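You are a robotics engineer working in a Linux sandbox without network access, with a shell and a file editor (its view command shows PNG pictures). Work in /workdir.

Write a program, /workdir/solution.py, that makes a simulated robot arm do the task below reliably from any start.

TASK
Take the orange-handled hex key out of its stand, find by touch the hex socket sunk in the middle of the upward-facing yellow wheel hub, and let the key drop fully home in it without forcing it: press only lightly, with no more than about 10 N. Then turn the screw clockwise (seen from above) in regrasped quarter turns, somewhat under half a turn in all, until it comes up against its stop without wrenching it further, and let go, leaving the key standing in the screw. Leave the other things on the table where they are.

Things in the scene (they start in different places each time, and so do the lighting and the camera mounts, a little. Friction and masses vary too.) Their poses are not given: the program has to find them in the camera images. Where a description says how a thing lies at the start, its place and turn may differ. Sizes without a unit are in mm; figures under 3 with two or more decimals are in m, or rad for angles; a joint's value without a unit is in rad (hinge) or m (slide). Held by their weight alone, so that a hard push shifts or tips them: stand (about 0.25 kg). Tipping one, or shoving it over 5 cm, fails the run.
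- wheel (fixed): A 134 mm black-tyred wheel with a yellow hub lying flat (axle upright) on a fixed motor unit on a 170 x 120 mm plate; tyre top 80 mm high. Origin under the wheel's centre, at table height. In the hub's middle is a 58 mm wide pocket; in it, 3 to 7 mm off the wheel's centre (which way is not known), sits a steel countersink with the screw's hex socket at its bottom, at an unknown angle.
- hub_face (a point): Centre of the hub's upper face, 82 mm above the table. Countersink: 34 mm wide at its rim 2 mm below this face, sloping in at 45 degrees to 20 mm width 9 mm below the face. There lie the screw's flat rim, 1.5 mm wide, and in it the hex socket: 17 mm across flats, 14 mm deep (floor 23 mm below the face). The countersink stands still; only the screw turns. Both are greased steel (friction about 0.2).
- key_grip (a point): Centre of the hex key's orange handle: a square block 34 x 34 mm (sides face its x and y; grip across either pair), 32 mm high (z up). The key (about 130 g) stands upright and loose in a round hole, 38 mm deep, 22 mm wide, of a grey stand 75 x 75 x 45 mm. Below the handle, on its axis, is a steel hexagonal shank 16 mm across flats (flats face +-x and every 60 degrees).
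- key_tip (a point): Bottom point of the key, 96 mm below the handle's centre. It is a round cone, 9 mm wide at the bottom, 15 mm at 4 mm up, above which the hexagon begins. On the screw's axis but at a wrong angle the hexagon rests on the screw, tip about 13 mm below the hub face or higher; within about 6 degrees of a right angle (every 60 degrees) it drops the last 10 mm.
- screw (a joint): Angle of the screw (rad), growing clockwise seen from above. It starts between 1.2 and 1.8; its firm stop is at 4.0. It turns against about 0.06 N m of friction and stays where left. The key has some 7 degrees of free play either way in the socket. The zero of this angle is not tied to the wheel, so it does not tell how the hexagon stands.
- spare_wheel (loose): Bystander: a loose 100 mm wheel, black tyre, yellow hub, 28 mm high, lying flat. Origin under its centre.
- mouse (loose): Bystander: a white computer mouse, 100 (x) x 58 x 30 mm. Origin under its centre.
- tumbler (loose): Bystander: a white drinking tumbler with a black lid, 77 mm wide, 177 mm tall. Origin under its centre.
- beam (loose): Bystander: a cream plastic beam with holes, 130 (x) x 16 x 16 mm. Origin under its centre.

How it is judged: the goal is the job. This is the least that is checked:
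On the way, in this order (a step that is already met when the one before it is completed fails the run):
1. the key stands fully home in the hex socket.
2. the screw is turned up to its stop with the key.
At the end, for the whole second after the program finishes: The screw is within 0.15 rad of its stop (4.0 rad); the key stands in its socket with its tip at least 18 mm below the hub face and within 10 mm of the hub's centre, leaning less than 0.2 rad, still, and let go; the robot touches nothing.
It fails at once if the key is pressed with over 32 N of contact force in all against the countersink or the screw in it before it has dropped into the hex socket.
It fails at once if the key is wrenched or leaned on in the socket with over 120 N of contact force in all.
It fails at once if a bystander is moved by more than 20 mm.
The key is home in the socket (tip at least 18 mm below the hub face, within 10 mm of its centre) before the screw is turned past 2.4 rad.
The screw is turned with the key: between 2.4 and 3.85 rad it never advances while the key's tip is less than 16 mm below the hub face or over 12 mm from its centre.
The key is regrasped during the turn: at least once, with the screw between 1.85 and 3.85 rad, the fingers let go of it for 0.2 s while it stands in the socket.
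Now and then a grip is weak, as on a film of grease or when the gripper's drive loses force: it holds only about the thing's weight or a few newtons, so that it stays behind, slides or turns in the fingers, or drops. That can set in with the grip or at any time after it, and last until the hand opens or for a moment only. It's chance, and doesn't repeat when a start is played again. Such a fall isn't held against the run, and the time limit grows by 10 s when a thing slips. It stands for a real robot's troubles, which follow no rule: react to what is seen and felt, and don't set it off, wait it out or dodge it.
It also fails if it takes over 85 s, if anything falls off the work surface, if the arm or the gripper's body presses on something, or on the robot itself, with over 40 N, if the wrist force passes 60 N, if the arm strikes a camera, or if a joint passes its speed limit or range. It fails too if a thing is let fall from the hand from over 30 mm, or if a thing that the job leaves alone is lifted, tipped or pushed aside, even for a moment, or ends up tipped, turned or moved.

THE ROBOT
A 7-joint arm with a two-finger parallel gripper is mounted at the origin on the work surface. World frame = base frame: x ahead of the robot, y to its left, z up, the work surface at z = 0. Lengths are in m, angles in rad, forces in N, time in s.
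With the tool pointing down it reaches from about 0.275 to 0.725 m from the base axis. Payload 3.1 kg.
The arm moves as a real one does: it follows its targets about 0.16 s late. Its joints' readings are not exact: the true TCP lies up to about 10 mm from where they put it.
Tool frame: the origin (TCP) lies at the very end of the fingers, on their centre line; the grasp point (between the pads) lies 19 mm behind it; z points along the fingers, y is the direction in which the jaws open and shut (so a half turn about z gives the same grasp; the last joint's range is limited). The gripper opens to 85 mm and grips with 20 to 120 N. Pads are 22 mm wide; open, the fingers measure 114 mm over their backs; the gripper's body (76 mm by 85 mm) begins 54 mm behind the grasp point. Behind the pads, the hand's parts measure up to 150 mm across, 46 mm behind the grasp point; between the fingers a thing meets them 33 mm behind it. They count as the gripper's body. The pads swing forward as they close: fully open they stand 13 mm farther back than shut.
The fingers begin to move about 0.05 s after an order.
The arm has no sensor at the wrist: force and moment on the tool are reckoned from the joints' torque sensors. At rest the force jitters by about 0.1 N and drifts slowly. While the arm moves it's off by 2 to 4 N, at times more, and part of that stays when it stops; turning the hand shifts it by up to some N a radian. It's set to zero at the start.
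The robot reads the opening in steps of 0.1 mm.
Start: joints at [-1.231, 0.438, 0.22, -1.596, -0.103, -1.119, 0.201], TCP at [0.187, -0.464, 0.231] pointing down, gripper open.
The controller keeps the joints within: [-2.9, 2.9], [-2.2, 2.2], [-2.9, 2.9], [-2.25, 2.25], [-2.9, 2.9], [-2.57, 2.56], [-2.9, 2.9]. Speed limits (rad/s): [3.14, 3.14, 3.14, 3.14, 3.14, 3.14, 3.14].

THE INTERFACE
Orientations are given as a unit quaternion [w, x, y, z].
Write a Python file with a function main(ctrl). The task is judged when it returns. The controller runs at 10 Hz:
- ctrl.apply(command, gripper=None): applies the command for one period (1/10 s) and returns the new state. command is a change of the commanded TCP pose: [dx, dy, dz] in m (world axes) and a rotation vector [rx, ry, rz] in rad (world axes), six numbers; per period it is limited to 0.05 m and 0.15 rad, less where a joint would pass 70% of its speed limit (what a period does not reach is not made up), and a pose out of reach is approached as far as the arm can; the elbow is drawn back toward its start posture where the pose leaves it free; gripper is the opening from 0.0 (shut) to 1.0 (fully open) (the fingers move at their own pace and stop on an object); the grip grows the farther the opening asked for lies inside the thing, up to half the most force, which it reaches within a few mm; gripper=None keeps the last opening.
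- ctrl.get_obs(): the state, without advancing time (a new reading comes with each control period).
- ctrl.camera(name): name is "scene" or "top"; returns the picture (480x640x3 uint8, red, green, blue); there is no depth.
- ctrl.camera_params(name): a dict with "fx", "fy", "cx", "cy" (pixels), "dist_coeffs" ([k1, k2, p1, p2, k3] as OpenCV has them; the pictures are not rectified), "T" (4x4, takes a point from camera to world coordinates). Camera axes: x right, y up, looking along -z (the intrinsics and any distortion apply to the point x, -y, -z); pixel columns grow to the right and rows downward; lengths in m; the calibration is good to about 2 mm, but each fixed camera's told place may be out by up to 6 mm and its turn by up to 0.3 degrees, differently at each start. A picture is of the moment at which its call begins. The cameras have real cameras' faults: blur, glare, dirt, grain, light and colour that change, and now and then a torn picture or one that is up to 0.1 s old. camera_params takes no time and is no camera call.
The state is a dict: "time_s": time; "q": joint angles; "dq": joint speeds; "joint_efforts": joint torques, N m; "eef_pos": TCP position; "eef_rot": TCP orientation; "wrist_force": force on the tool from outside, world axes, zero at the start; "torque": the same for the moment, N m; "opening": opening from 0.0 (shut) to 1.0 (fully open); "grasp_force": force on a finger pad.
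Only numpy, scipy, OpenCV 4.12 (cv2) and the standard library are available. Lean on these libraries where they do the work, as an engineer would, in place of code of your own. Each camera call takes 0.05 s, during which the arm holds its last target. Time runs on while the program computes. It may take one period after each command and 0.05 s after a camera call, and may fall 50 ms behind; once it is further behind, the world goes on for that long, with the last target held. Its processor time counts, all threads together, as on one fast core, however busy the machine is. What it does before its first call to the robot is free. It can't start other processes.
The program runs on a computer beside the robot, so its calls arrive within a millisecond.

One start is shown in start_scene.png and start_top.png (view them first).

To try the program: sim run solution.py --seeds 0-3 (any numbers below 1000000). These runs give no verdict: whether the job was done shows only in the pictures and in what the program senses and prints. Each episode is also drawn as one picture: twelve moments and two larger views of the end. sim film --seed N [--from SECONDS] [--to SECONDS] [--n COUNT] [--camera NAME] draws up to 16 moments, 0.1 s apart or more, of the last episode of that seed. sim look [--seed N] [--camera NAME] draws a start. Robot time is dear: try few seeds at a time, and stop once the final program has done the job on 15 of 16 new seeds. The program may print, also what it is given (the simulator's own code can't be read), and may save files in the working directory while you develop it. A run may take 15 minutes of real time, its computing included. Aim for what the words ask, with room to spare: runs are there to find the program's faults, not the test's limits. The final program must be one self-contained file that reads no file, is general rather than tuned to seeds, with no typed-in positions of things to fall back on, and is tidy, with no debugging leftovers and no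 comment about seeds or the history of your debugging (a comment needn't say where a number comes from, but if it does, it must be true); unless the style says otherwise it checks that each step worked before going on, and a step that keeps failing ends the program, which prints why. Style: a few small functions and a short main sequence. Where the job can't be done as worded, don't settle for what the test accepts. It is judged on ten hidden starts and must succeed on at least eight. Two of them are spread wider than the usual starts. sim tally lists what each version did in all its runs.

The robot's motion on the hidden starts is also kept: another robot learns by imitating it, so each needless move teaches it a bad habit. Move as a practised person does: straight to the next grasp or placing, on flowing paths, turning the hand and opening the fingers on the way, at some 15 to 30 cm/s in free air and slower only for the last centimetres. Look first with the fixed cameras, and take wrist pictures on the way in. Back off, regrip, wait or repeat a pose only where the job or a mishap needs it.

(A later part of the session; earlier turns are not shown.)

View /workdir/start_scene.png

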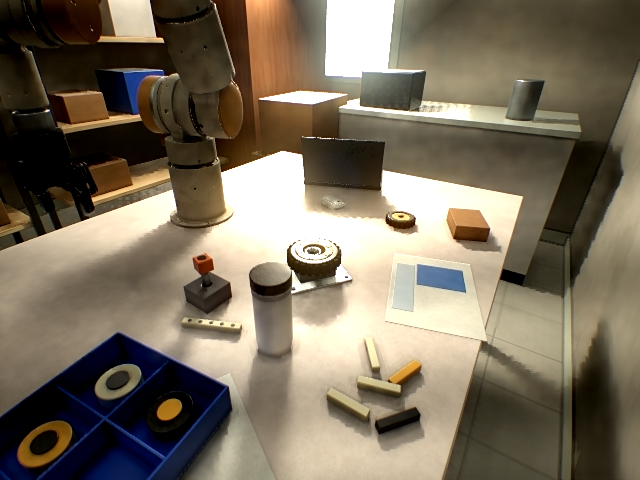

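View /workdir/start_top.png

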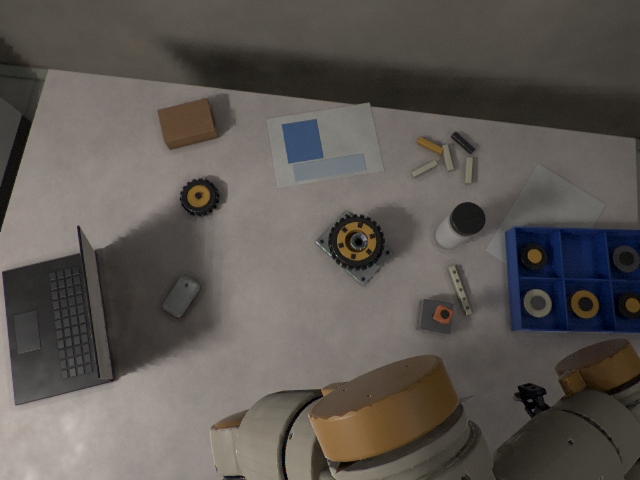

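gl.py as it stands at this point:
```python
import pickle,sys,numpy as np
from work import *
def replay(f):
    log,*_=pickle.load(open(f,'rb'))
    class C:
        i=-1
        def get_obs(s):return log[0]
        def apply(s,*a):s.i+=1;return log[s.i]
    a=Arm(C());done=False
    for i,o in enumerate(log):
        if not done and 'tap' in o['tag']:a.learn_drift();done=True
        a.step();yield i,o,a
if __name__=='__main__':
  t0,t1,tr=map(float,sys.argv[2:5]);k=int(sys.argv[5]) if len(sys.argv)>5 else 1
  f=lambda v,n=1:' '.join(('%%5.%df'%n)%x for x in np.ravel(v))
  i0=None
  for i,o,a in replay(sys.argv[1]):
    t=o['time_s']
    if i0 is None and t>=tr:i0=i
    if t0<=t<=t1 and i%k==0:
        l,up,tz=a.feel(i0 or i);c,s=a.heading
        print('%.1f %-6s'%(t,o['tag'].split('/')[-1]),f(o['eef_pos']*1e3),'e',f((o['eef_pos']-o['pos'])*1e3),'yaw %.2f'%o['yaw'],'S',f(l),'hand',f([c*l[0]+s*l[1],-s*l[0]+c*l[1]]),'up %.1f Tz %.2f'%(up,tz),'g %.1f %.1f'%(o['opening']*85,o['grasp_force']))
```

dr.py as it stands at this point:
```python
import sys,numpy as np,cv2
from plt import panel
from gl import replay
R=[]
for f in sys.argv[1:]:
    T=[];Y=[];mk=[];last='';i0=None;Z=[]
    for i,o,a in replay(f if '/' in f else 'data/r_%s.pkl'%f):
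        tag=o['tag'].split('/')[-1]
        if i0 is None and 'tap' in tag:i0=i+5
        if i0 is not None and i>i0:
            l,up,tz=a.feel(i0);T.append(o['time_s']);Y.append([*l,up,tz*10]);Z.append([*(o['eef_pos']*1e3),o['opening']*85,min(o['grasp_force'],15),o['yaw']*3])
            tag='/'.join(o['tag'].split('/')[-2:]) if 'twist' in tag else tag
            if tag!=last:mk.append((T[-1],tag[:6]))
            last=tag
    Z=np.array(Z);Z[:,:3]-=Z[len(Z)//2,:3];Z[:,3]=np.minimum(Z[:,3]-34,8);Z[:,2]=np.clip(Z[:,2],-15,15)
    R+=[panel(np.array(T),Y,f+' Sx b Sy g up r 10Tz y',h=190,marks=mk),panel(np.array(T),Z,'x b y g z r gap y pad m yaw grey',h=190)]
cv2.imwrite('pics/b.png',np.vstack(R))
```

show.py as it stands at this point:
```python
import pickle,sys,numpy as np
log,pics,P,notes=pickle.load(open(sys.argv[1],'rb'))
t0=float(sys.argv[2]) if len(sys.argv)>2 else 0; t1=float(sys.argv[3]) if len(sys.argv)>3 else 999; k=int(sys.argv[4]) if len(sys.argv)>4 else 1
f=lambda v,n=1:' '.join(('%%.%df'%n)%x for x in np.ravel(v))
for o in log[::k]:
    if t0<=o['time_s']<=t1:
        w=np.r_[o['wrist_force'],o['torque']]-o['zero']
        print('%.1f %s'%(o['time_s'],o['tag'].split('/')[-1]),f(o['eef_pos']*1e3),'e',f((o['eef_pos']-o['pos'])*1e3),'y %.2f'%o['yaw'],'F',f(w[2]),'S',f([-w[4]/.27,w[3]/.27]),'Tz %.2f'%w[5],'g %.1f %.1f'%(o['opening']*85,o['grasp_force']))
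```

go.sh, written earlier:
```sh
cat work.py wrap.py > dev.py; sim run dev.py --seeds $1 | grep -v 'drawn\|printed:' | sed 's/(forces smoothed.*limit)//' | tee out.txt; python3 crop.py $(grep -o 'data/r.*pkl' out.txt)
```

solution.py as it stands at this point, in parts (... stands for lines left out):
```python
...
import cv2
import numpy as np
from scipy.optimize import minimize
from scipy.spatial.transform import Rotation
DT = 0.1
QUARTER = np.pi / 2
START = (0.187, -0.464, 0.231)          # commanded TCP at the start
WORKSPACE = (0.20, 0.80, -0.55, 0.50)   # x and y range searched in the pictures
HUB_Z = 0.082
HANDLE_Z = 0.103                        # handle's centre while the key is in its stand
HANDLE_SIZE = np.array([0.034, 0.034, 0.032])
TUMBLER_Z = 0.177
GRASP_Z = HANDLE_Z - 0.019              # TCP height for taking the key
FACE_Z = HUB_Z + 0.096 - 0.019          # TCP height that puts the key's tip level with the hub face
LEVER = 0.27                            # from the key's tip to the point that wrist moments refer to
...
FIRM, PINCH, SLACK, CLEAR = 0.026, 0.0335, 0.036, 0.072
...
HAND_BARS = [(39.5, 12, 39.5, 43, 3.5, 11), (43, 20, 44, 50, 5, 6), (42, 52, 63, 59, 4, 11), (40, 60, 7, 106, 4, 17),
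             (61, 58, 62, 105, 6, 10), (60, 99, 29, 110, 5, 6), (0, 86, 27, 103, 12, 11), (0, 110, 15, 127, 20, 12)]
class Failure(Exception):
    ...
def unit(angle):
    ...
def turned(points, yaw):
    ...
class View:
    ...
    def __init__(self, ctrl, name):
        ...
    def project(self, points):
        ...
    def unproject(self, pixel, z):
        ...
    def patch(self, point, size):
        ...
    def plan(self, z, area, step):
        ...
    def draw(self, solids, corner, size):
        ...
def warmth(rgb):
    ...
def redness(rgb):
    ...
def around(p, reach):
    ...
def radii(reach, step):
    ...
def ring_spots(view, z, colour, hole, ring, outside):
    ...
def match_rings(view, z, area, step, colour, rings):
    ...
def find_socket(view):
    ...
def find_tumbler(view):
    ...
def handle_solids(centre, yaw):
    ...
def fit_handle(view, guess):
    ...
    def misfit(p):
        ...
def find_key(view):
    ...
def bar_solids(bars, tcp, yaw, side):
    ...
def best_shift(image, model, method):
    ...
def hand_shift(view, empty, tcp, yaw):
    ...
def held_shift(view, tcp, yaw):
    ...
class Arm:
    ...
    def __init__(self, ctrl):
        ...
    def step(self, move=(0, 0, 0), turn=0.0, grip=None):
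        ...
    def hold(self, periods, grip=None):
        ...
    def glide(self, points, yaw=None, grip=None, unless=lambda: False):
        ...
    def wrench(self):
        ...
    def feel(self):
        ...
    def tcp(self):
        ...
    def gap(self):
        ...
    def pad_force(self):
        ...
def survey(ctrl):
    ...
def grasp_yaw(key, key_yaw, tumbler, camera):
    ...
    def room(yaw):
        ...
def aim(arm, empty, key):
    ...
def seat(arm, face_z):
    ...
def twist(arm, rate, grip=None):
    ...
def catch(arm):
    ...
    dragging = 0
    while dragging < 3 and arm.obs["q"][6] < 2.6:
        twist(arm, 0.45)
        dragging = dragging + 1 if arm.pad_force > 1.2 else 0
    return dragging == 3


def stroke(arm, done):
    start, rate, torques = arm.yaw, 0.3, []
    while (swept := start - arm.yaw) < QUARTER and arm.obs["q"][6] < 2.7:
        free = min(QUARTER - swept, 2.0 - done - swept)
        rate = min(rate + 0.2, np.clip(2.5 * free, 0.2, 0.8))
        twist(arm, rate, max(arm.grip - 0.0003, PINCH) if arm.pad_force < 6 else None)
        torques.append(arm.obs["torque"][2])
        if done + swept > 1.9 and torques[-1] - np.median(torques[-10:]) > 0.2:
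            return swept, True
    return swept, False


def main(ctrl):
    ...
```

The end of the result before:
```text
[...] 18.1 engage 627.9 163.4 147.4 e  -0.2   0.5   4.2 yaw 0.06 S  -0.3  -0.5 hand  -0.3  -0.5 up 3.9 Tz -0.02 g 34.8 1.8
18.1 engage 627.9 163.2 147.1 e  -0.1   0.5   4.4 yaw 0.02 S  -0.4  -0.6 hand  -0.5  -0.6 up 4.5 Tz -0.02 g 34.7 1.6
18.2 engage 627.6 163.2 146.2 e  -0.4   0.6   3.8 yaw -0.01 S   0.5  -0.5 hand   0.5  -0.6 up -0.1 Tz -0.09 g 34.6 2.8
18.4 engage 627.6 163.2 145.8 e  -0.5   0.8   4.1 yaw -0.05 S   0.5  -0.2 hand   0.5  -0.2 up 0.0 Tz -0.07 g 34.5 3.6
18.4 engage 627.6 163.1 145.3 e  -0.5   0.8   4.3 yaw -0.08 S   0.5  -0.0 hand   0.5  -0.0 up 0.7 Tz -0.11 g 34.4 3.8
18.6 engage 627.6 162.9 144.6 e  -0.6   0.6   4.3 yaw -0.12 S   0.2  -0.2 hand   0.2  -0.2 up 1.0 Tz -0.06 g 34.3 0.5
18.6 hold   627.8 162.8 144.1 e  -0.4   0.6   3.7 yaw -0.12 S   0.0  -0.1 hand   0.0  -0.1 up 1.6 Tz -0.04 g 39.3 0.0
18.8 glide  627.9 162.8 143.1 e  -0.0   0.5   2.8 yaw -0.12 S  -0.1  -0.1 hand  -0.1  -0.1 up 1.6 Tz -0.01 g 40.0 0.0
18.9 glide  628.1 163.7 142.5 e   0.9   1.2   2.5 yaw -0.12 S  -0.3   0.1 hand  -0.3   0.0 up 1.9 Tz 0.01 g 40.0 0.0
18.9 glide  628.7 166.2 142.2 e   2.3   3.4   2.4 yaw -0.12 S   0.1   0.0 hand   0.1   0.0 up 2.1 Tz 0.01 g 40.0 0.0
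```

```bash
cd /workdir && cat > st.py <<'E'
import sys,numpy as np
from gl import replay
for f in sys.argv[1:]:
    cur=[];out=[]
    for i,o,a in replay(f):
        if 'catch' in o['tag'] and not cur: free=i-1
        if 'twist' in o['tag']: cur.append((o['grasp_force'],a.feel(free)[2],'stroke' in o['tag']))
        elif cur: out.append(np.array(cur));cur=[]
    print(f)
    for c in out:
        c=c[c[:,2]>0]
        print('  N',' '.join('%4.1f'%x for x in c[:,0]));print('  T',' '.join('%4.0f'%(100*x) for x in c[:,1]))
E
python3 st.py data/r_{2784861,2568992,2833400,2534949,2564866,2836532,2475893}.pkl
```

```text
data/r_2784861.pkl
  N  2.7  4.3  4.2  4.0  3.7  3.5  3.3  3.5  3.7  3.7  3.8  3.8  3.8  3.7  3.7  3.6  3.5  3.5  3.4  3.3
  T   23   14   17   15   19   17   11   16   20   13   21   15   22   14   16   12   33   34   34   24
  N  3.3  5.4  5.5  5.2  4.8  4.5  4.2  4.0  3.9  4.3  4.3  4.3  4.4  4.4  4.4  4.3  4.3  4.3  4.3  4.2  4.2  4.2  4.2  4.2  4.2  4.2  4.2  4.2  5.0  5.6  6.4  7.3
  T   14   23   20   19    1   22   24   21   30   28   14   23   23   24   21   21   20   19   24   24   27   27   27   28   27   16   31   32   36   38   41   38
data/r_2568992.pkl
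  N  2.0  3.6  6.0  5.7  5.2  4.5  4.1  3.8  3.6  3.5  3.3  3.1  3.0  2.8  2.7  2.5  2.3  2.2  2.1  2.0
  T   10    9    8   14    9   17   10   10   17   18    9    7   14   -2   10    4   16   25    9    8
  N  2.2  3.4  5.2  5.0  5.0  5.0  5.0  5.1  3.0  2.5  2.3  1.9  2.1  2.0  1.9  1.7  1.7  1.6  1.7  1.7  1.7  1.7  1.8  1.9  2.0  2.1  2.1  2.0  2.0  1.9  1.9  2.3  3.3  4.6
  T    7    6   -2    3    8    6   -0   -3   -4    3    2    7    9    4    6    6    5   -1   -2    2    6    6   -3    3   -2   -3    3   -4    1   -6    3   14   20   27
data/r_2833400.pkl
  N  2.5  4.0  6.0  4.8  4.2  3.9  3.8  3.6  3.6  3.4  3.1  3.0  3.0  3.0  3.0  3.0  3.0  3.0  3.0  3.0
  T    5    4   -1    9    4    0    3   -4    8   11    8    0   15  -27    9  -17    1   28   -8   -8
  N  4.4  4.5  4.5  4.5  4.4  4.4  4.4  4.4  4.6  2.8  2.5  2.5  2.6  2.5  2.5  2.4  2.5  2.5  2.4  2.4  3.5  4.4  5.4
  T   12    7    9   10   -9    1    4   -2    3   15    5   21   20    5    2   -2   17  -12   11   -4   -5   24   32
data/r_2534949.pkl
  N  2.2  3.5  5.1  4.9  5.1  5.1  5.2  5.2  5.2  5.2  5.1  5.1  5.0  4.9  4.8  4.7  4.7  4.6  4.5  4.3
  T   10    8    9    4    7    5    8    6   10   -1    5   -0    4   11   13   15    2    4   11   10
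  N  2.8  4.9  4.9  4.7  4.6  4.7  4.8  5.3  6.0  5.9  5.9  6.9  7.5
  T    7    4    9    8    4    4    8    6    9    8   11   14   22
data/r_2564866.pkl
  N  3.3  5.0  4.9  5.0  5.3  5.4  5.4  5.4  5.1  5.1  5.1  4.9  4.7  4.5  4.3  4.1  3.8  3.7  3.5  3.3
  T   36   16    8   29   35   36   45    6   19   23   27   17   25   20   45   18   19   33   32   42
  N  4.6  4.7  4.5  4.4  4.3  4.2  4.0  4.0  3.8  3.7  3.5  3.3  3.2  3.3  3.4  3.5  3.5  3.4  3.3  3.0  3.0  3.0  2.7  2.3  2.2  2.2  2.1  2.0  1.9  2.0  2.7  3.5  4.4  5.2
  T   13  -10   -9    5   -1    4    7  -19    5   -2   -5  -21   -9  -13   -2   -1    9   -1  -25  -14   22    6   -5   -7    6  -10    6   -4   10   13  -10   15   22   33
data/r_2836532.pkl
  N 
  T 
  N  4.4  4.5  4.6  4.8  5.0  5.2  5.2  5.2  4.9  5.1  5.2  5.2  5.2  5.0  4.9  4.6  4.5  4.4  4.2  4.1
  T   -4   -9   -7   -7  -23    0    9   -4  -23   -1  -10  -11    7    7   -7  -14    9  -20   -8  -21
  N 12.6 13.0 13.0 12.7 11.9 10.1  9.8 12.0 11.7 11.4 10.5  9.9  9.5  8.9  0.0  0.0  0.0  0.0  0.0  0.0  0.0  0.0  0.0  0.0  0.2  0.5  1.0  1.6  2.2  2.8  3.2  4.0  4.8  5.6
  T   35   25   35   44   36   28    7   18   24    7    5    5    0   -3   18   -0   -8   -2   14   -1   19   12    5    2   15   13   16   -0    4    9    3    8   10   38
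data/r_2475893.pkl
  N  2.0  2.6  3.1  3.5  3.9  4.5  3.3  2.5  2.4  2.5  3.1  3.7  4.1  4.6  5.1  5.5  5.8  5.8  5.5  5.6
  T   -0    2    3    4   -1    2    5   -4    3   -4    3    5    2    5    7   -3    3    1    4    5
  N  2.1  3.0  4.1  3.5  2.8  2.4  2.2  2.0  2.5  3.3  3.3  3.2  3.1  3.1  3.1  3.1  3.1  3.2  3.2  3.3  3.9  4.8  6.2
  T   12   12   16    8   13    6    8   11   13   14   11   11   12   11   10   13   16   13   12   16   21   25   30
```

```bash
cd /workdir && python3 - <<'E'
s=open('work.py').read()
def rep(a,b):
    global s
    assert a in s,a
    s=s.replace(a,b)
def block(a,b,new):
    global s
    i=s.index(a);j=s.index(b,i);s=s[:i]+new+s[j:]
rep('''    return max(arm.grip, arm.gap - 0.0002) + (arm.pad_force - 6.5) * (1.0e-5 if arm.pad_force > 6.5 else 3e-5)
''','''    change = np.interp(arm.pad_force, [0, 5, 20, 60], [-0.00022, 0, 0.0003, 0.00055])
    return max(arm.grip, arm.gap - 0.0002) + change
''')
rep('''        sink = np.interp(up, [2, 4.5, 6, 7.5, 11], [0.007 if n > 12 else 0.003, 0.003, 0.0008, 0, -0.003])
''','''        sink = np.interp(up, [2, 4, 5.5, 7, 10], [0.007, 0.003, 0.0008, 0, -0.003])
        sink = min(sink, 0.0005 * n * (arm.pad_force < 12))
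''')
rep('''    for _ in range(20):
        twist(arm, 0.45 * (arm.obs["q"][6] < 2.75), free,''','''    for _ in range(36):
        if arm.obs["q"][6] > 2.75:
            break
        twist(arm, 0.45, free,''')
block("        age = min(pinched - 1, 8)","def drive(",'''        if pinched > 2 and resists(arm, min(pinched - 1, 8)):
            return swept, True
    return swept, False


''')
rep("def stroke(",'''def resists(arm, periods):
    """Whether the handle has been prying at the pads for the last periods, as it does once the screw stands."""
    rises = np.diff(arm.pad_forces[-1 - periods:])
    torque = arm.feel(arm.now - periods)[2]
    climbing = rises[-3:].min() > 0.3 and rises[-3:].sum() > 2.0
    if (climbing and torque > 0.08) or (rises.sum() > 4 and torque > 0.15) or rises.sum() > 6: print("resist", np.round(rises, 1), "%.2f" % torque) #D
    return (climbing and torque > 0.08) or (rises.sum() > 4 and torque > 0.15) or rises.sum() > 6


def stroke(''')
open('work.py','w').write(s)
E
sh go.sh 11-14; python3 dr.py $(grep -o 'data/r.*pkl' out.txt)
```

View /workdir/pics/b.png

View /workdir/pics/a.png

```text
seed 11: ran (46.36 s, 0.11 s of it while the program computed)
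  peaks : {'wrist_N': 18.54, 'joint_speed': 0.37}
    aim [-4.5   1.25] 0.82 0.89 [12.2  3.7] along y 0.4
    spot along y 2.3 yaw off sight -0.47
    grip 33.8 60 push -0.72
    the key slipped; taking it again
    grip 33.2 60 push 0.18
    held (array([-4.75, -0.25]), 0.9578027129173279) (array([-4.  ,  1.75]), 0.9653117656707764) slip 6.0 lean 1.0
    tap t 11.8 depth 5.4 side [-1.4  0.2] up 6.7 at [489.7 150.2]
    wall None
    tap t 13.1 depth 4.8 side [-0.7 -2.5] up 7.9 at [490.5 152.3]
    wall None
    tap t 15.5 depth 8.4 side [ 2.5 -2.7] up 4.3 at [490.5 148.1]
    wall None
    tap t 17.3 depth 9.7 side [-0.3  0.6] up -1.4 at [491.9 146.3]
    wall [-0.56984987  0.82174882]
    engaged t 36.1 swept 1.11 offset 4.7
    caught True 0.41 t 37.7
    stroke 1.65 False gap 39.2 5.9N moved [-1.6  1.7  0. ]
    caught True 0.31 t 42.9
    resist [-0.  -0.  -0.   0.1  0.1  0.7  1.1  1. ] 0.20
    stroke 0.55 True gap 39.5 9.0N moved [-0.8  1.   0. ]
    the screw is at its stop
    data/r_2534949.pkl
seed 12: ran (28.92 s, 0.12 s of it while the program computed)
  peaks : {'wrist_N': 9.65, 'joint_speed': 0.36}
    aim [-0.5  3. ] 0.83 0.94 [ 3.7 -1.2] along y -3.7
    spot along y -2.3 yaw off sight 0.18
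    grip 35.0 60 push -0.14
    held (array([-1.25,  0.75]), 0.8549184799194336) (array([-1.75,  2.  ]), 0.937341570854187) slip 3.6 lean -1.7
    tap t 10.9 depth 9.7 side [-1.6  0.7] up 9.3 at [467.4  16.4]
    wall None
    tap t 12.7 depth 11.8 side [-4.9  0.3] up 4.5 at [467.6  19.6]
    engaged t 18.5 swept 1.84 offset -5.1
    caught True 0.32 t 19.8
    stroke 1.65 False gap 39.4 2.2N moved [-0.7  1.8  0. ]
    caught True 0.32 t 25.0
    resist [ 0.1 -1.4 -0.2 -0.1  0.2  0.9  0.9  0.7] 0.10
    stroke 0.66 True gap 39.5 7.6N moved [1.1 0.4 0. ]
    the screw is at its stop
    data/r_2661212.pkl
seed 13: ran (31.82 s, 0.12 s of it while the program computed)
  peaks : {'wrist_N': 9.44, 'joint_speed': 0.38}
    aim [-1.5   0.25] 0.60 0.89 [-1.4 -0.8] along y 1.2
    spot along y 1.0 yaw off sight 0.43
    grip 33.8 60 push -0.32
    held (array([-2.25, -2.  ]), 0.9297770261764526) (array([-3.5,  0. ]), 0.9603456854820251) slip 5.6 lean -3.7
    tap t 12.9 depth 11.5 side [-1.1  2.3] up 4.9 at [630.3  75.6]
    engaged t 20.8 swept 2.30 offset -2.3
    caught True 0.72 t 23.0
    stroke 1.01 False gap 39.5 5.3N moved [-0.6 -0.6  0. ]
    caught True 0.27 t 27.3
    resist [ 0.  -0.   0.1  0.3  0.2  0.6  1.3  1. ] 0.37
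    stroke 1.25 True gap 39.5 9.4N moved [-0.5  0.   0. ]
    the screw is at its stop
    data/r_2808206.pkl
seed 14: ran (41.73 s, 0.18 s of it while the program computed)
  peaks : {'wrist_N': 22.28, 'joint_speed': 0.37}
    aim [-1.75 -0.5 ] 0.67 0.89 [ 3.8 -2.1] along y -4.3
    spot along y -2.7 yaw off sight 0.11
    grip 33.2 54 push -0.02
    the key slipped; taking it again
    grip 33.2 60 push 0.28
    held (array([-2.5, -3. ]), 0.7979350686073303) (array([-2.75, -1.5 ]), 0.9464693665504456) slip 4.2 lean 1.0
    tap t 12.5 depth 5.0 side [ 1.9 -0.3] up 2.9 at [653.7  84.8]
    wall None
    tap t 15.5 depth 11.2 side [ 0.9 -0.2] up 7.1 at [659.7  82.5]
    wall None
    tap t 17.4 depth 10.9 side [-3.3 -0.5] up 9.7 at [662.9  83.3]
    wall None
    tap t 18.9 depth 11.5 side [-1.9  0.7] up 5.2 at [662.2  82.3]
    engaged t 22.4 swept 1.04 offset -2.1
    caught False 1.62 t 26.6
    stroke 0.00 False gap 40.0 0.0N moved [0. 0. 0.]
    caught False 1.62 t 31.7
    stroke 0.00 False gap 40.0 0.0N moved [0. 0. 0.]
    caught False 0.99 t 35.4
    stroke 0.00 False gap 40.0 0.0N moved [0. 0. 0.]
    caught False 0.90 t 38.9
    stroke 0.00 False gap 40.0 0.0N moved [0. 0. 0.]
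    giving up: the screw did not come up against its stop
    data/r_2776881.pkl
4 run
```

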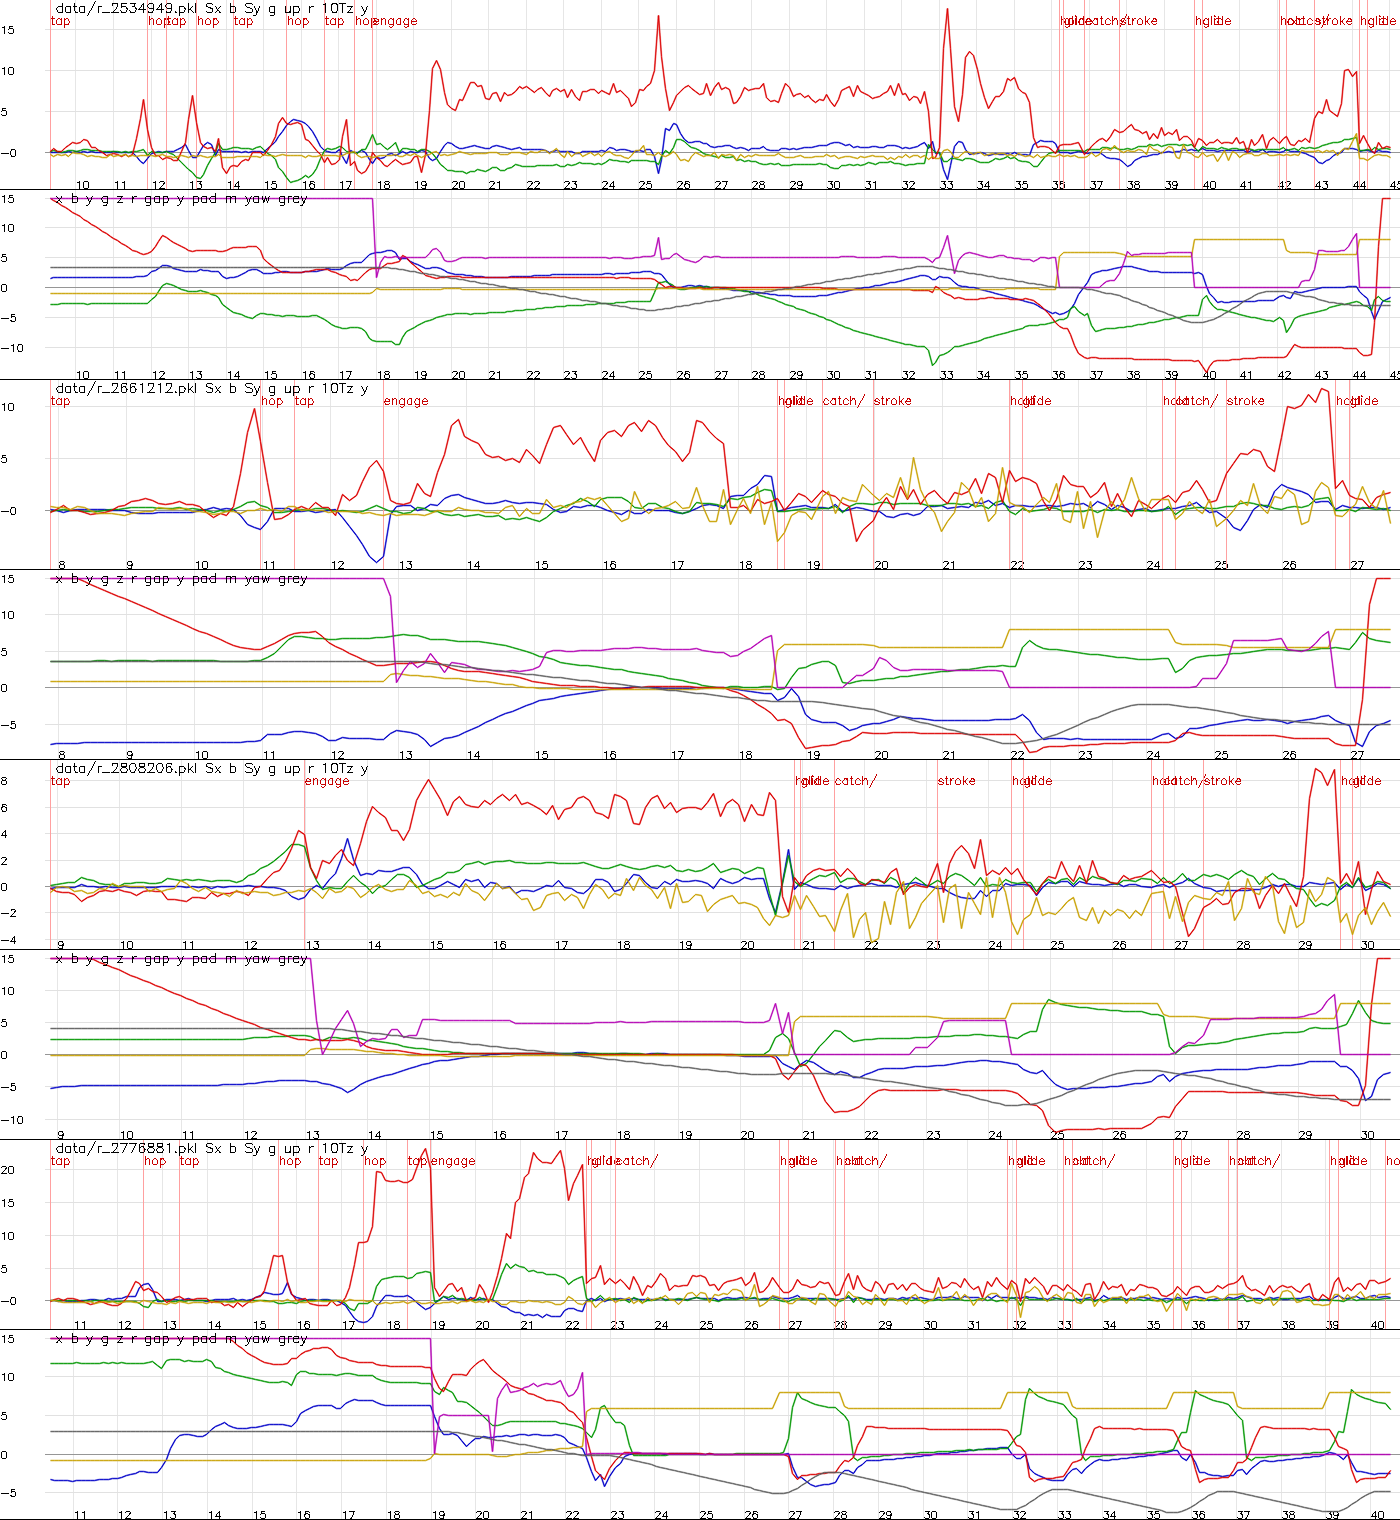

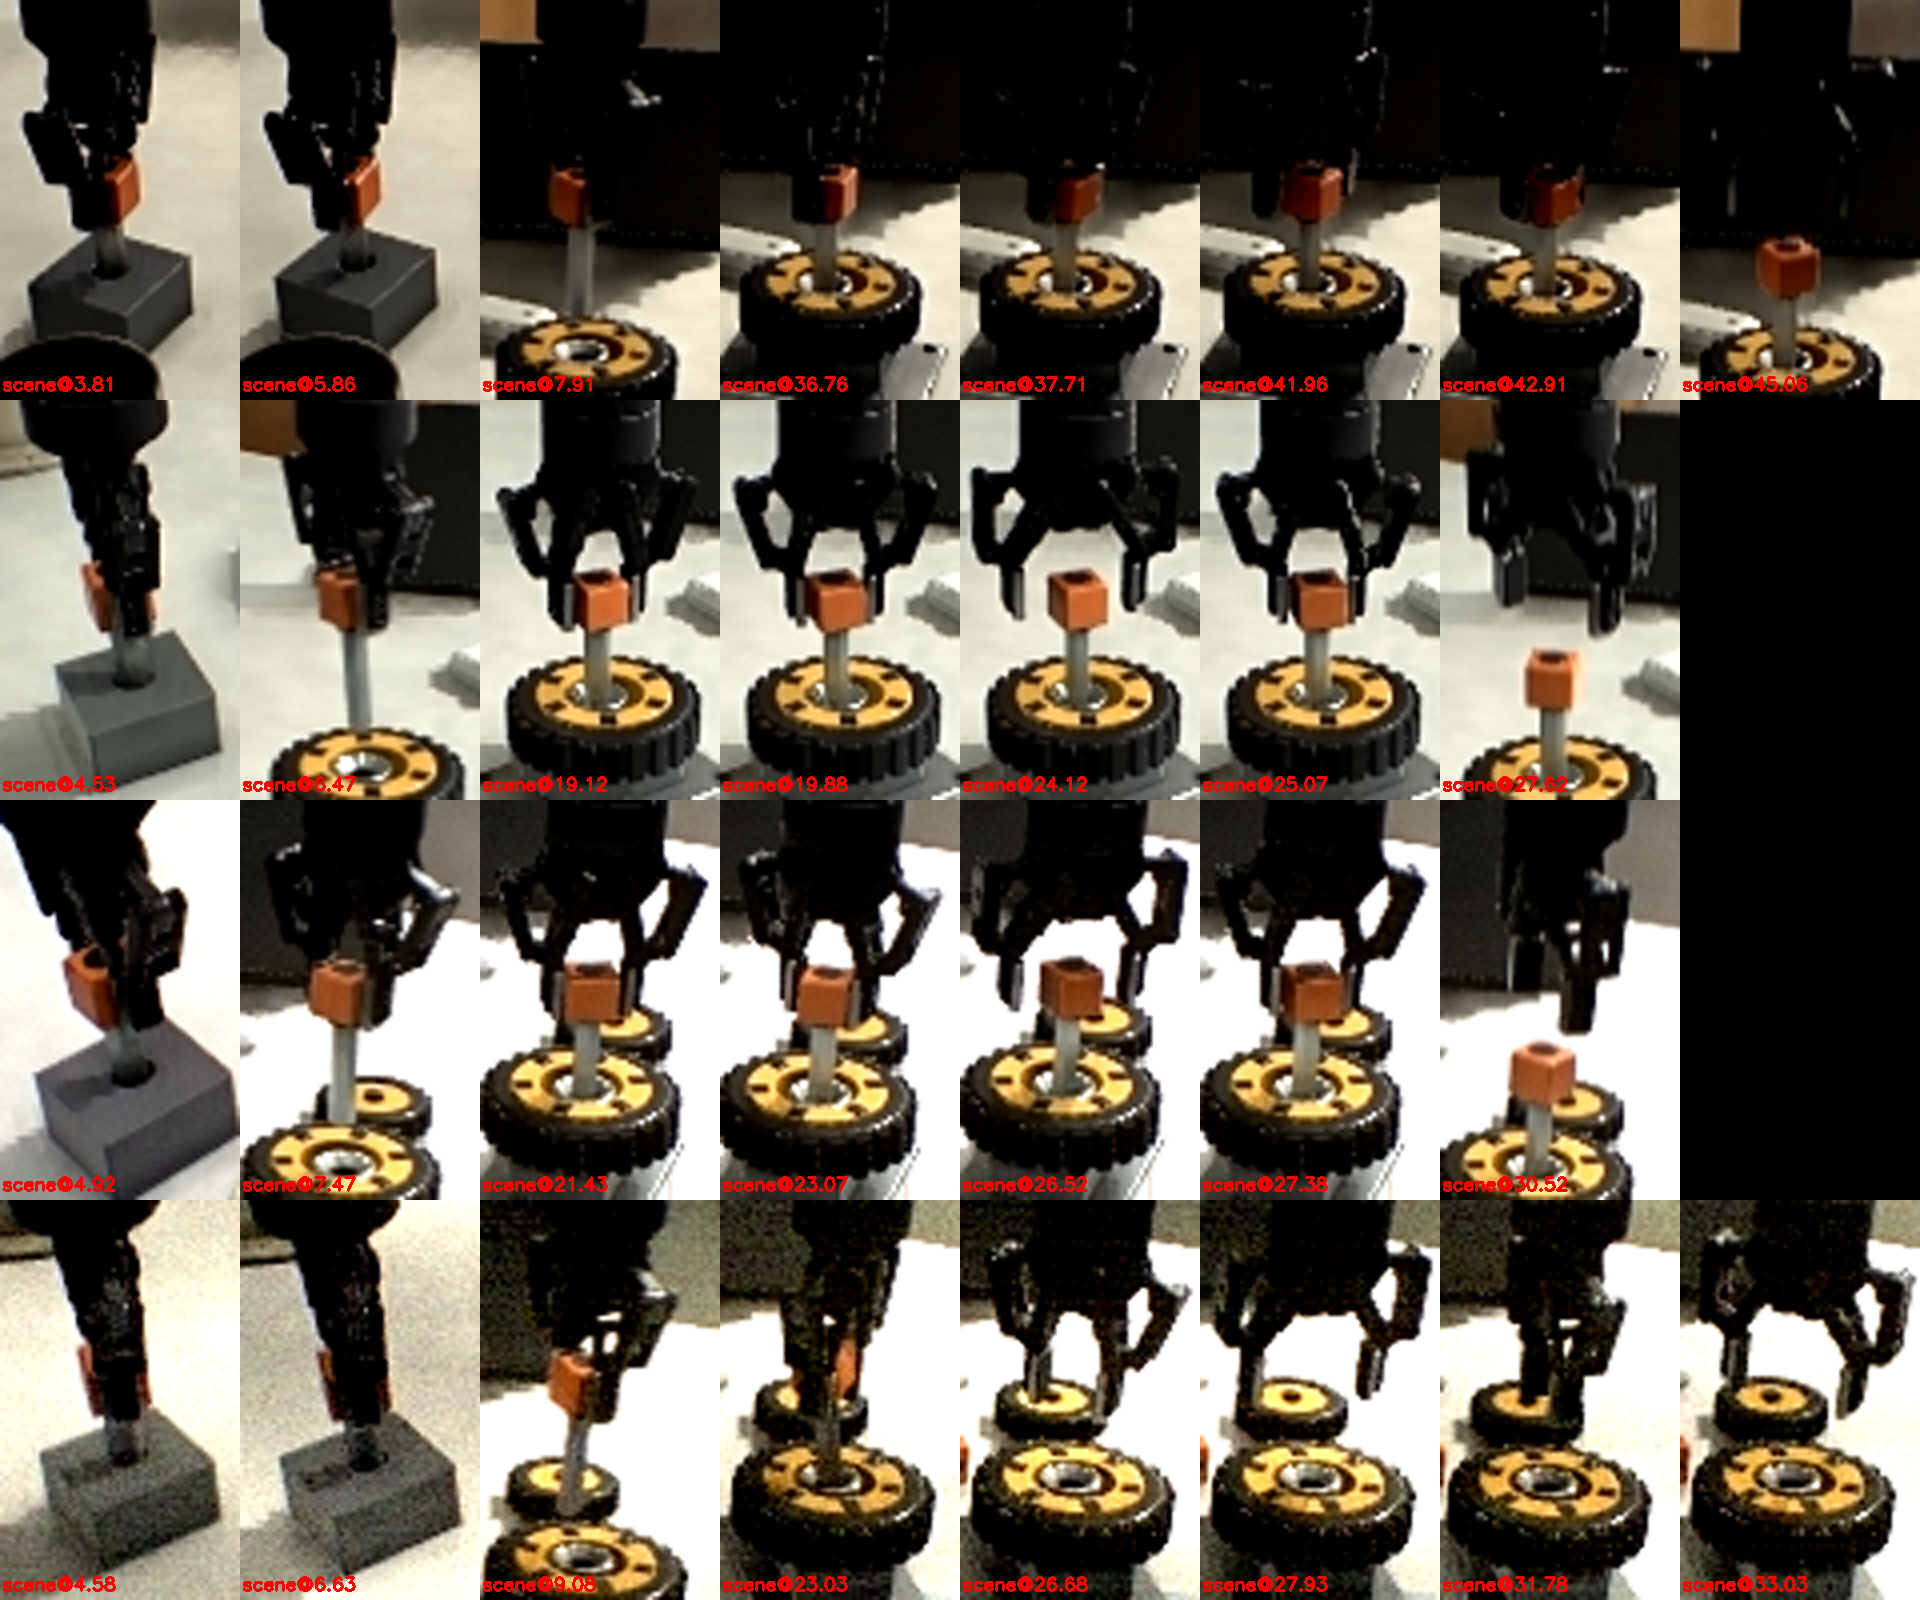

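```bash
cd /workdir && python3 gl.py data/r_2776881.pkl 15 19.3 11 1 | cut -c1-150; python3 show.py data/r_2534949.pkl 3.5 8.2 1 | awk '{print $1,$2,$5,$(NF-1),$NF}' | tr '\n' ';'; echo;  python3 show.py data/r_2776881.pkl 4.2 7 1 | awk '{print $1,$2,$5,$(NF-1),$NF}' | tr '\n' ';'; cat > z.py <<'E'
import sys,numpy as np
from gl import replay
for f in sys.argv[1:]:
    i0=None;L=[]
    for i,o,a in replay(f):
        if i0 is None and 'tap' in o['tag']:i0=i
        if 'drive/glide' in o['tag'] or ('catch' in o['tag'] and o['grasp_force']<.05):
            g=lambda r:np.mean([np.r_[a.feel(j)[0],a.feel(j)[1]-1.3] for j in r],0)
            L.append(np.r_[g(range(i0-3,i0)),g(range(i0-8,i0)),g(range(i0,i0+7))])
    print(f,np.round(np.mean(L,0),1))
E
echo; python3 z.py data/r_{2784861,2568992,2833400,2534949,2564866,2836532,2475893,2661212,2808206,2776881}.pkl
```

```text
15.1 tap    659.4  82.8 152.2 e   0.7  -0.7   1.1 yaw 0.98 S   0.4   0.1 hand   0.3  -0.3 up 0.3 Tz 0.01 g 33.2 59.7
15.2 tap    659.5  82.6 151.8 e   0.8  -0.8   1.2 yaw 0.98 S   0.8   0.1 hand   0.5  -0.6 up 0.4 Tz 0.02 g 33.2 59.6
15.3 tap    659.7  82.5 151.5 e   1.0  -0.9   1.3 yaw 0.98 S   1.2  -0.0 hand   0.7  -1.0 up 1.3 Tz 0.01 g 33.2 59.8
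15.4 tap    659.7  82.5 151.4 e   1.0  -1.0   1.5 yaw 0.98 S   1.1  -0.2 hand   0.4  -1.0 up 4.0 Tz 0.01 g 33.2 60.1
15.5 tap    659.7  82.5 151.3 e   1.0  -1.0  -0.1 yaw 0.98 S   0.9  -0.2 hand   0.4  -0.8 up 6.6 Tz 0.02 g 33.2 60.3
15.6 hop    659.7  82.5 151.3 e   1.0  -1.0  -2.1 yaw 0.98 S   1.0  -0.4 hand   0.2  -1.0 up 6.5 Tz 0.03 g 33.2 60.4
15.7 hop    659.7  82.5 151.3 e  -0.2  -0.8  -2.0 yaw 0.98 S   1.1  -0.4 hand   0.3  -1.2 up 6.6 Tz 0.01 g 33.2 60.5
15.8 hop    659.6  82.4 151.4 e  -1.4  -0.6  -2.0 yaw 0.98 S   2.8  -0.3 hand   1.3  -2.5 up 2.5 Tz 0.03 g 33.2 60.1
15.9 hop    659.5  82.1 152.1 e  -2.7  -0.8  -1.3 yaw 0.98 S   0.9  -0.2 hand   0.3  -0.9 up 0.8 Tz 0.00 g 33.2 59.7
16.0 hop    660.1  83.5 152.1 e  -2.0   0.6  -1.2 yaw 0.98 S   0.4  -0.4 hand  -0.1  -0.6 up -0.3 Tz 0.02 g 33.2 59.6
16.1 hop    661.2  83.9 152.5 e  -1.0   1.0  -0.8 yaw 0.98 S   0.4  -0.1 hand   0.1  -0.4 up -0.3 Tz -0.02 g 33.2 59.7
16.2 hop    661.6  83.8 152.9 e  -0.6   1.0  -0.4 yaw 0.98 S   0.0   0.0 hand   0.0  -0.0 up -0.3 Tz -0.00 g 33.2 59.7
16.3 hop    661.8  83.6 153.2 e  -0.3   0.8  -0.2 yaw 0.98 S   0.1  -0.0 hand   0.0  -0.1 up -1.0 Tz 0.01 g 33.2 59.7
16.4 hop    662.0  83.6 153.3 e  -0.1   0.7  -0.0 yaw 0.98 S   0.1  -0.0 hand   0.1  -0.1 up -1.2 Tz 0.01 g 33.2 59.7
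16.5 tap    662.1  83.5 153.4 e  -0.0   0.6   0.4 yaw 0.98 S   0.0  -0.0 hand  -0.0  -0.0 up -1.3 Tz 0.02 g 33.2 59.7
16.6 tap    662.2  83.5 153.4 e   0.0   0.6   0.9 yaw 0.98 S   0.1  -0.0 hand   0.0  -0.1 up -1.3 Tz 0.01 g 33.2 59.7
16.7 tap    662.2  83.4 153.4 e   0.0   0.6   1.3 yaw 0.98 S   0.1  -0.0 hand   0.0  -0.1 up -1.3 Tz 0.01 g 33.2 59.7
16.8 tap    662.1  83.4 153.2 e  -0.0   0.5   1.4 yaw 0.98 S   0.1   0.0 hand   0.1  -0.0 up -0.6 Tz 0.00 g 33.2 59.7
16.9 tap    661.9  83.3 152.5 e  -0.3   0.5   1.1 yaw 0.98 S  -0.1  -0.0 hand  -0.1   0.0 up -1.2 Tz 0.02 g 33.2 59.7
17.0 tap    661.8  83.4 152.2 e  -0.3   0.6   1.3 yaw 0.98 S  -0.4   0.1 hand  -0.1   0.4 up -1.1 Tz 0.02 g 33.2 59.7
17.1 tap    662.5  83.6 152.1 e   0.3   0.7   1.5 yaw 0.98 S  -0.8  -0.5 hand  -0.8   0.3 up -0.1 Tz 0.01 g 33.2 59.8
17.2 tap    662.7  83.6 151.8 e   0.6   0.7   1.7 yaw 0.98 S  -1.7  -1.2 hand  -2.0   0.7 up 1.5 Tz 0.03 g 33.2 59.9
17.3 tap    662.9  83.5 151.7 e   0.8   0.6   1.9 yaw 0.98 S  -2.8  -1.5 hand  -2.8   1.4 up 5.0 Tz 0.03 g 33.2 60.3
17.4 tap    662.9  83.3 151.6 e   0.7   0.5  -0.1 yaw 0.98 S  -3.2  -0.5 hand  -2.3   2.4 up 8.6 Tz 0.02 g 33.2 60.8
17.5 hop    662.9  83.3 151.6 e   0.8   0.5  -0.6 yaw 0.98 S  -3.4  -0.5 hand  -2.3   2.6 up 8.6 Tz 0.02 g 33.2 60.8
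17.6 hop    662.9  83.3 151.5 e   1.7   0.6  -0.7 yaw 0.98 S  -3.3  -0.5 hand  -2.2   2.5 up 8.7 Tz 0.00 g 33.2 60.8
17.7 hop    662.8  83.3 151.5 e   2.6   0.7  -0.7 yaw 0.98 S  -2.6   0.0 hand  -1.4   2.1 up 11.1 Tz 0.01 g 33.2 60.9
17.8 hop    662.6  82.9 151.2 e   3.4   0.5  -1.0 yaw 0.98 S  -1.1   2.1 hand   1.1   2.1 up 19.4 Tz -0.03 g 33.2 62.0
17.9 hop    662.4  82.7 151.1 e   3.2   0.3  -1.1 yaw 0.98 S  -0.1   3.2 hand   2.6   1.9 up 19.2 Tz -0.03 g 33.2 62.3
18.0 hop    662.2  82.5 151.1 e   3.0   0.1  -1.1 yaw 0.98 S   0.5   3.3 hand   3.0   1.4 up 18.0 Tz -0.01 g 33.2 62.1
18.1 hop    662.2  82.4 151.1 e   3.0  -0.0  -1.1 yaw 0.98 S   0.6   3.4 hand   3.1   1.4 up 17.7 Tz -0.02 g 33.2 62.1
18.2 hop    662.2  82.4 151.1 e   3.0  -0.1  -1.1 yaw 0.98 S   0.4   3.5 hand   3.2   1.6 up 17.7 Tz -0.01 g 33.2 62.1
18.3 hop    662.2  82.4 151.1 e   3.0  -0.0  -1.1 yaw 0.98 S   0.4   3.5 hand   3.2   1.6 up 17.8 Tz -0.02 g 33.2 62.1
18.4 hop    662.2  82.4 151.1 e   3.0  -0.0  -1.1 yaw 0.98 S   0.4   3.6 hand   3.2   1.7 up 17.6 Tz 0.00 g 33.2 62.1
18.5 tap    662.1  82.4 151.1 e   3.0  -0.0  -0.7 yaw 0.98 S   0.6   3.3 hand   3.1   1.3 up 17.6 Tz -0.02 g 33.2 62.1
18.6 tap    662.2  82.4 151.1 e   3.0  -0.0  -0.3 yaw 0.98 S   0.0   3.4 hand   2.8   1.9 up 18.0 Tz 0.00 g 33.2 62.1
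18.7 tap    662.2  82.4 151.0 e   3.0  -0.1   0.0 yaw 0.98 S  -0.5   3.9 hand   3.0   2.6 up 19.7 Tz 0.00 g 33.2 62.2
18.8 tap    662.2  82.3 151.0 e   3.0  -0.1   0.4 yaw 0.98 S  -1.1   4.1 hand   2.8   3.2 up 21.6 Tz -0.03 g 33.2 62.5
18.9 tap    662.2  82.3 150.9 e   3.1  -0.1  -0.0 yaw 0.98 S  -1.6   4.2 hand   2.7   3.7 up 22.8 Tz -0.02 g 33.2 62.6
19.0 engage 662.2  82.3 150.9 e   3.4  -0.2  -0.1 yaw 0.98 S  -1.3   4.2 hand   2.7   3.5 up 19.7 Tz -0.02 g 33.4 47.1
19.1 engage 660.8  81.3 149.4 e   2.2  -1.3  -1.6 yaw 0.98 S  -0.6  -0.2 hand  -0.6   0.4 up 1.6 Tz -0.03 g 34.1 0.0
19.2 engage 659.3  80.9 148.2 e   0.9  -1.1  -2.7 yaw 0.98 S  -0.1  -0.1 hand  -0.2   0.0 up 0.0 Tz -0.02 g 34.0 4.9
19.3 engage 658.4  81.7 147.8 e   0.0   0.3  -3.0 yaw 0.98 S   0.4   0.3 hand   0.5  -0.1 up 0.4 Tz -0.01 g 34.0 5.1
3.6 close_on_key 87.4 35.4 10.2;3.7 close_on_key 87.7 33.8 59.0;3.8 close_on_key 87.6 33.8 59.8;3.9 glide 87.3 33.6 16.6;4.0 glide 88.0 33.6 14.7;4.1 glide 88.7 33.6 14.7;4.2 glide 89.3 33.6 14.7;4.3 glide 89.8 33.6 14.7;4.4 glide 89.8 33.6 14.7;4.5 hold 88.7 39.5 0.0;4.6 hold 88.0 54.2 0.0;4.7 hold 87.6 68.6 0.0;4.8 glide 87.5 71.9 0.0;4.9 glide 87.4 72.0 0.0;5.0 glide 87.3 72.0 0.0;5.1 glide 87.3 72.0 0.0;5.2 glide 87.3 72.0 0.0;5.3 hold 87.3 66.2 0.0;5.4 hold 87.3 51.8 0.0;5.5 close_on_key 87.3 40.3 0.0;5.6 close_on_key 87.3 35.3 0.0;5.7 close_on_key 87.4 33.2 59.3;5.8 close_on_key 87.4 33.2 59.6;6.0 glide 87.5 33.2 59.4;6.1 glide 88.0 33.2 59.5;6.2 glide 95.8 33.2 59.6;6.3 glide 111.0 33.2 59.6;6.4 glide 128.8 33.2 59.6;6.5 glide 147.7 33.2 59.6;6.6 glide 165.5 33.2 59.6;6.7 glide 179.7 33.2 59.6;6.8 glide 188.0 33.2 59.6;6.9 glide 190.7 33.2 59.6;7.0 glide 191.4 33.1 59.9;7.1 glide 192.0 33.7 8.2;7.2 glide 194.4 33.0 65.5;7.3 glide 194.9 33.0 65.5;7.4 glide 194.7 33.0 65.6;7.5 glide 194.6 33.0 65.7;7.6 glide 194.5 33.0 65.7;7.7 glide 194.0 33.0 65.7;7.8 glide 193.2 33.0 65.7;7.9 glide 192.7 33.0 65.7;8.0 glide 192.6 33.0 65.7;8.1 glide 191.5 33.0 65.7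;
4.2 close_on_key 87.2 40.3 0.0;4.3 close_on_key 87.6 36.0 41.4;4.4 close_on_key 87.7 35.4 59.5;4.5 close_on_key 87.1 33.2 54.3;4.7 glide 87.1 33.6 17.2;4.8 glide 87.9 33.6 16.7;4.9 glide 88.6 33.6 16.3;5.0 glide 89.2 33.6 15.9;5.1 glide 89.7 33.6 15.6;5.2 glide 90.0 33.6 15.7;5.3 hold 89.0 39.5 0.0;5.4 hold 88.1 54.2 0.0;5.5 hold 87.7 68.5 0.0;5.6 glide 87.5 71.9 0.0;5.7 glide 87.4 72.0 0.0;5.8 glide 87.3 72.0 0.0;5.9 glide 87.3 72.0 0.0;6.0 glide 87.3 72.0 0.0;6.1 hold 87.3 66.2 0.0;6.2 hold 87.3 51.8 0.0;6.3 close_on_key 87.3 40.3 0.3;6.4 close_on_key 87.3 35.3 0.0;6.5 close_on_key 87.5 33.2 59.4;6.6 close_on_key 87.4 33.2 59.7;6.7 glide 87.5 33.2 59.6;6.8 glide 87.8 33.2 59.6;6.9 glide 95.1 33.2 59.7;
data/r_2784861.pkl [ 0.2  0.1  0.4  0.   0.1  0.2  0.4  0.3 -0.7]
data/r_2568992.pkl [ 0.1  0.1  0.3  0.1  0.1 -0.1  0.2  0.1 -0. ]
data/r_2833400.pkl [ 0.4  0.3  0.1  0.2  0.5 -0.6  0.5 -0.2  0.4]
data/r_2534949.pkl [ 0.2  0.3  0.2  0.1  0.2  0.   0.2  0.3 -0.1]
data/r_2564866.pkl [ 0.7 -0.2 -0.3  0.5 -0.2 -0.1  0.  -0.  -0.4]
data/r_2836532.pkl [-0.  -0.1  0.4 -0.1 -0.1 -0.2 -0.  -0.2 -0.3]
data/r_2475893.pkl [ 0.   0.4 -0.2  0.1  0.4 -0.4 -0.1  0.4 -0.2]
data/r_2661212.pkl [ 0.4  0.   0.5  0.3 -0.   0.2  0.4 -0.   0.1]
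data/r_2808206.pkl [ 0.2  0.4 -0.1  0.1  0.2 -0.1  0.1  0.3 -0.2]
data/r_2776881.pkl [ 0.4  0.1  0.4  0.3 -0.1 -0.1  0.3  0.1  0.3]
```

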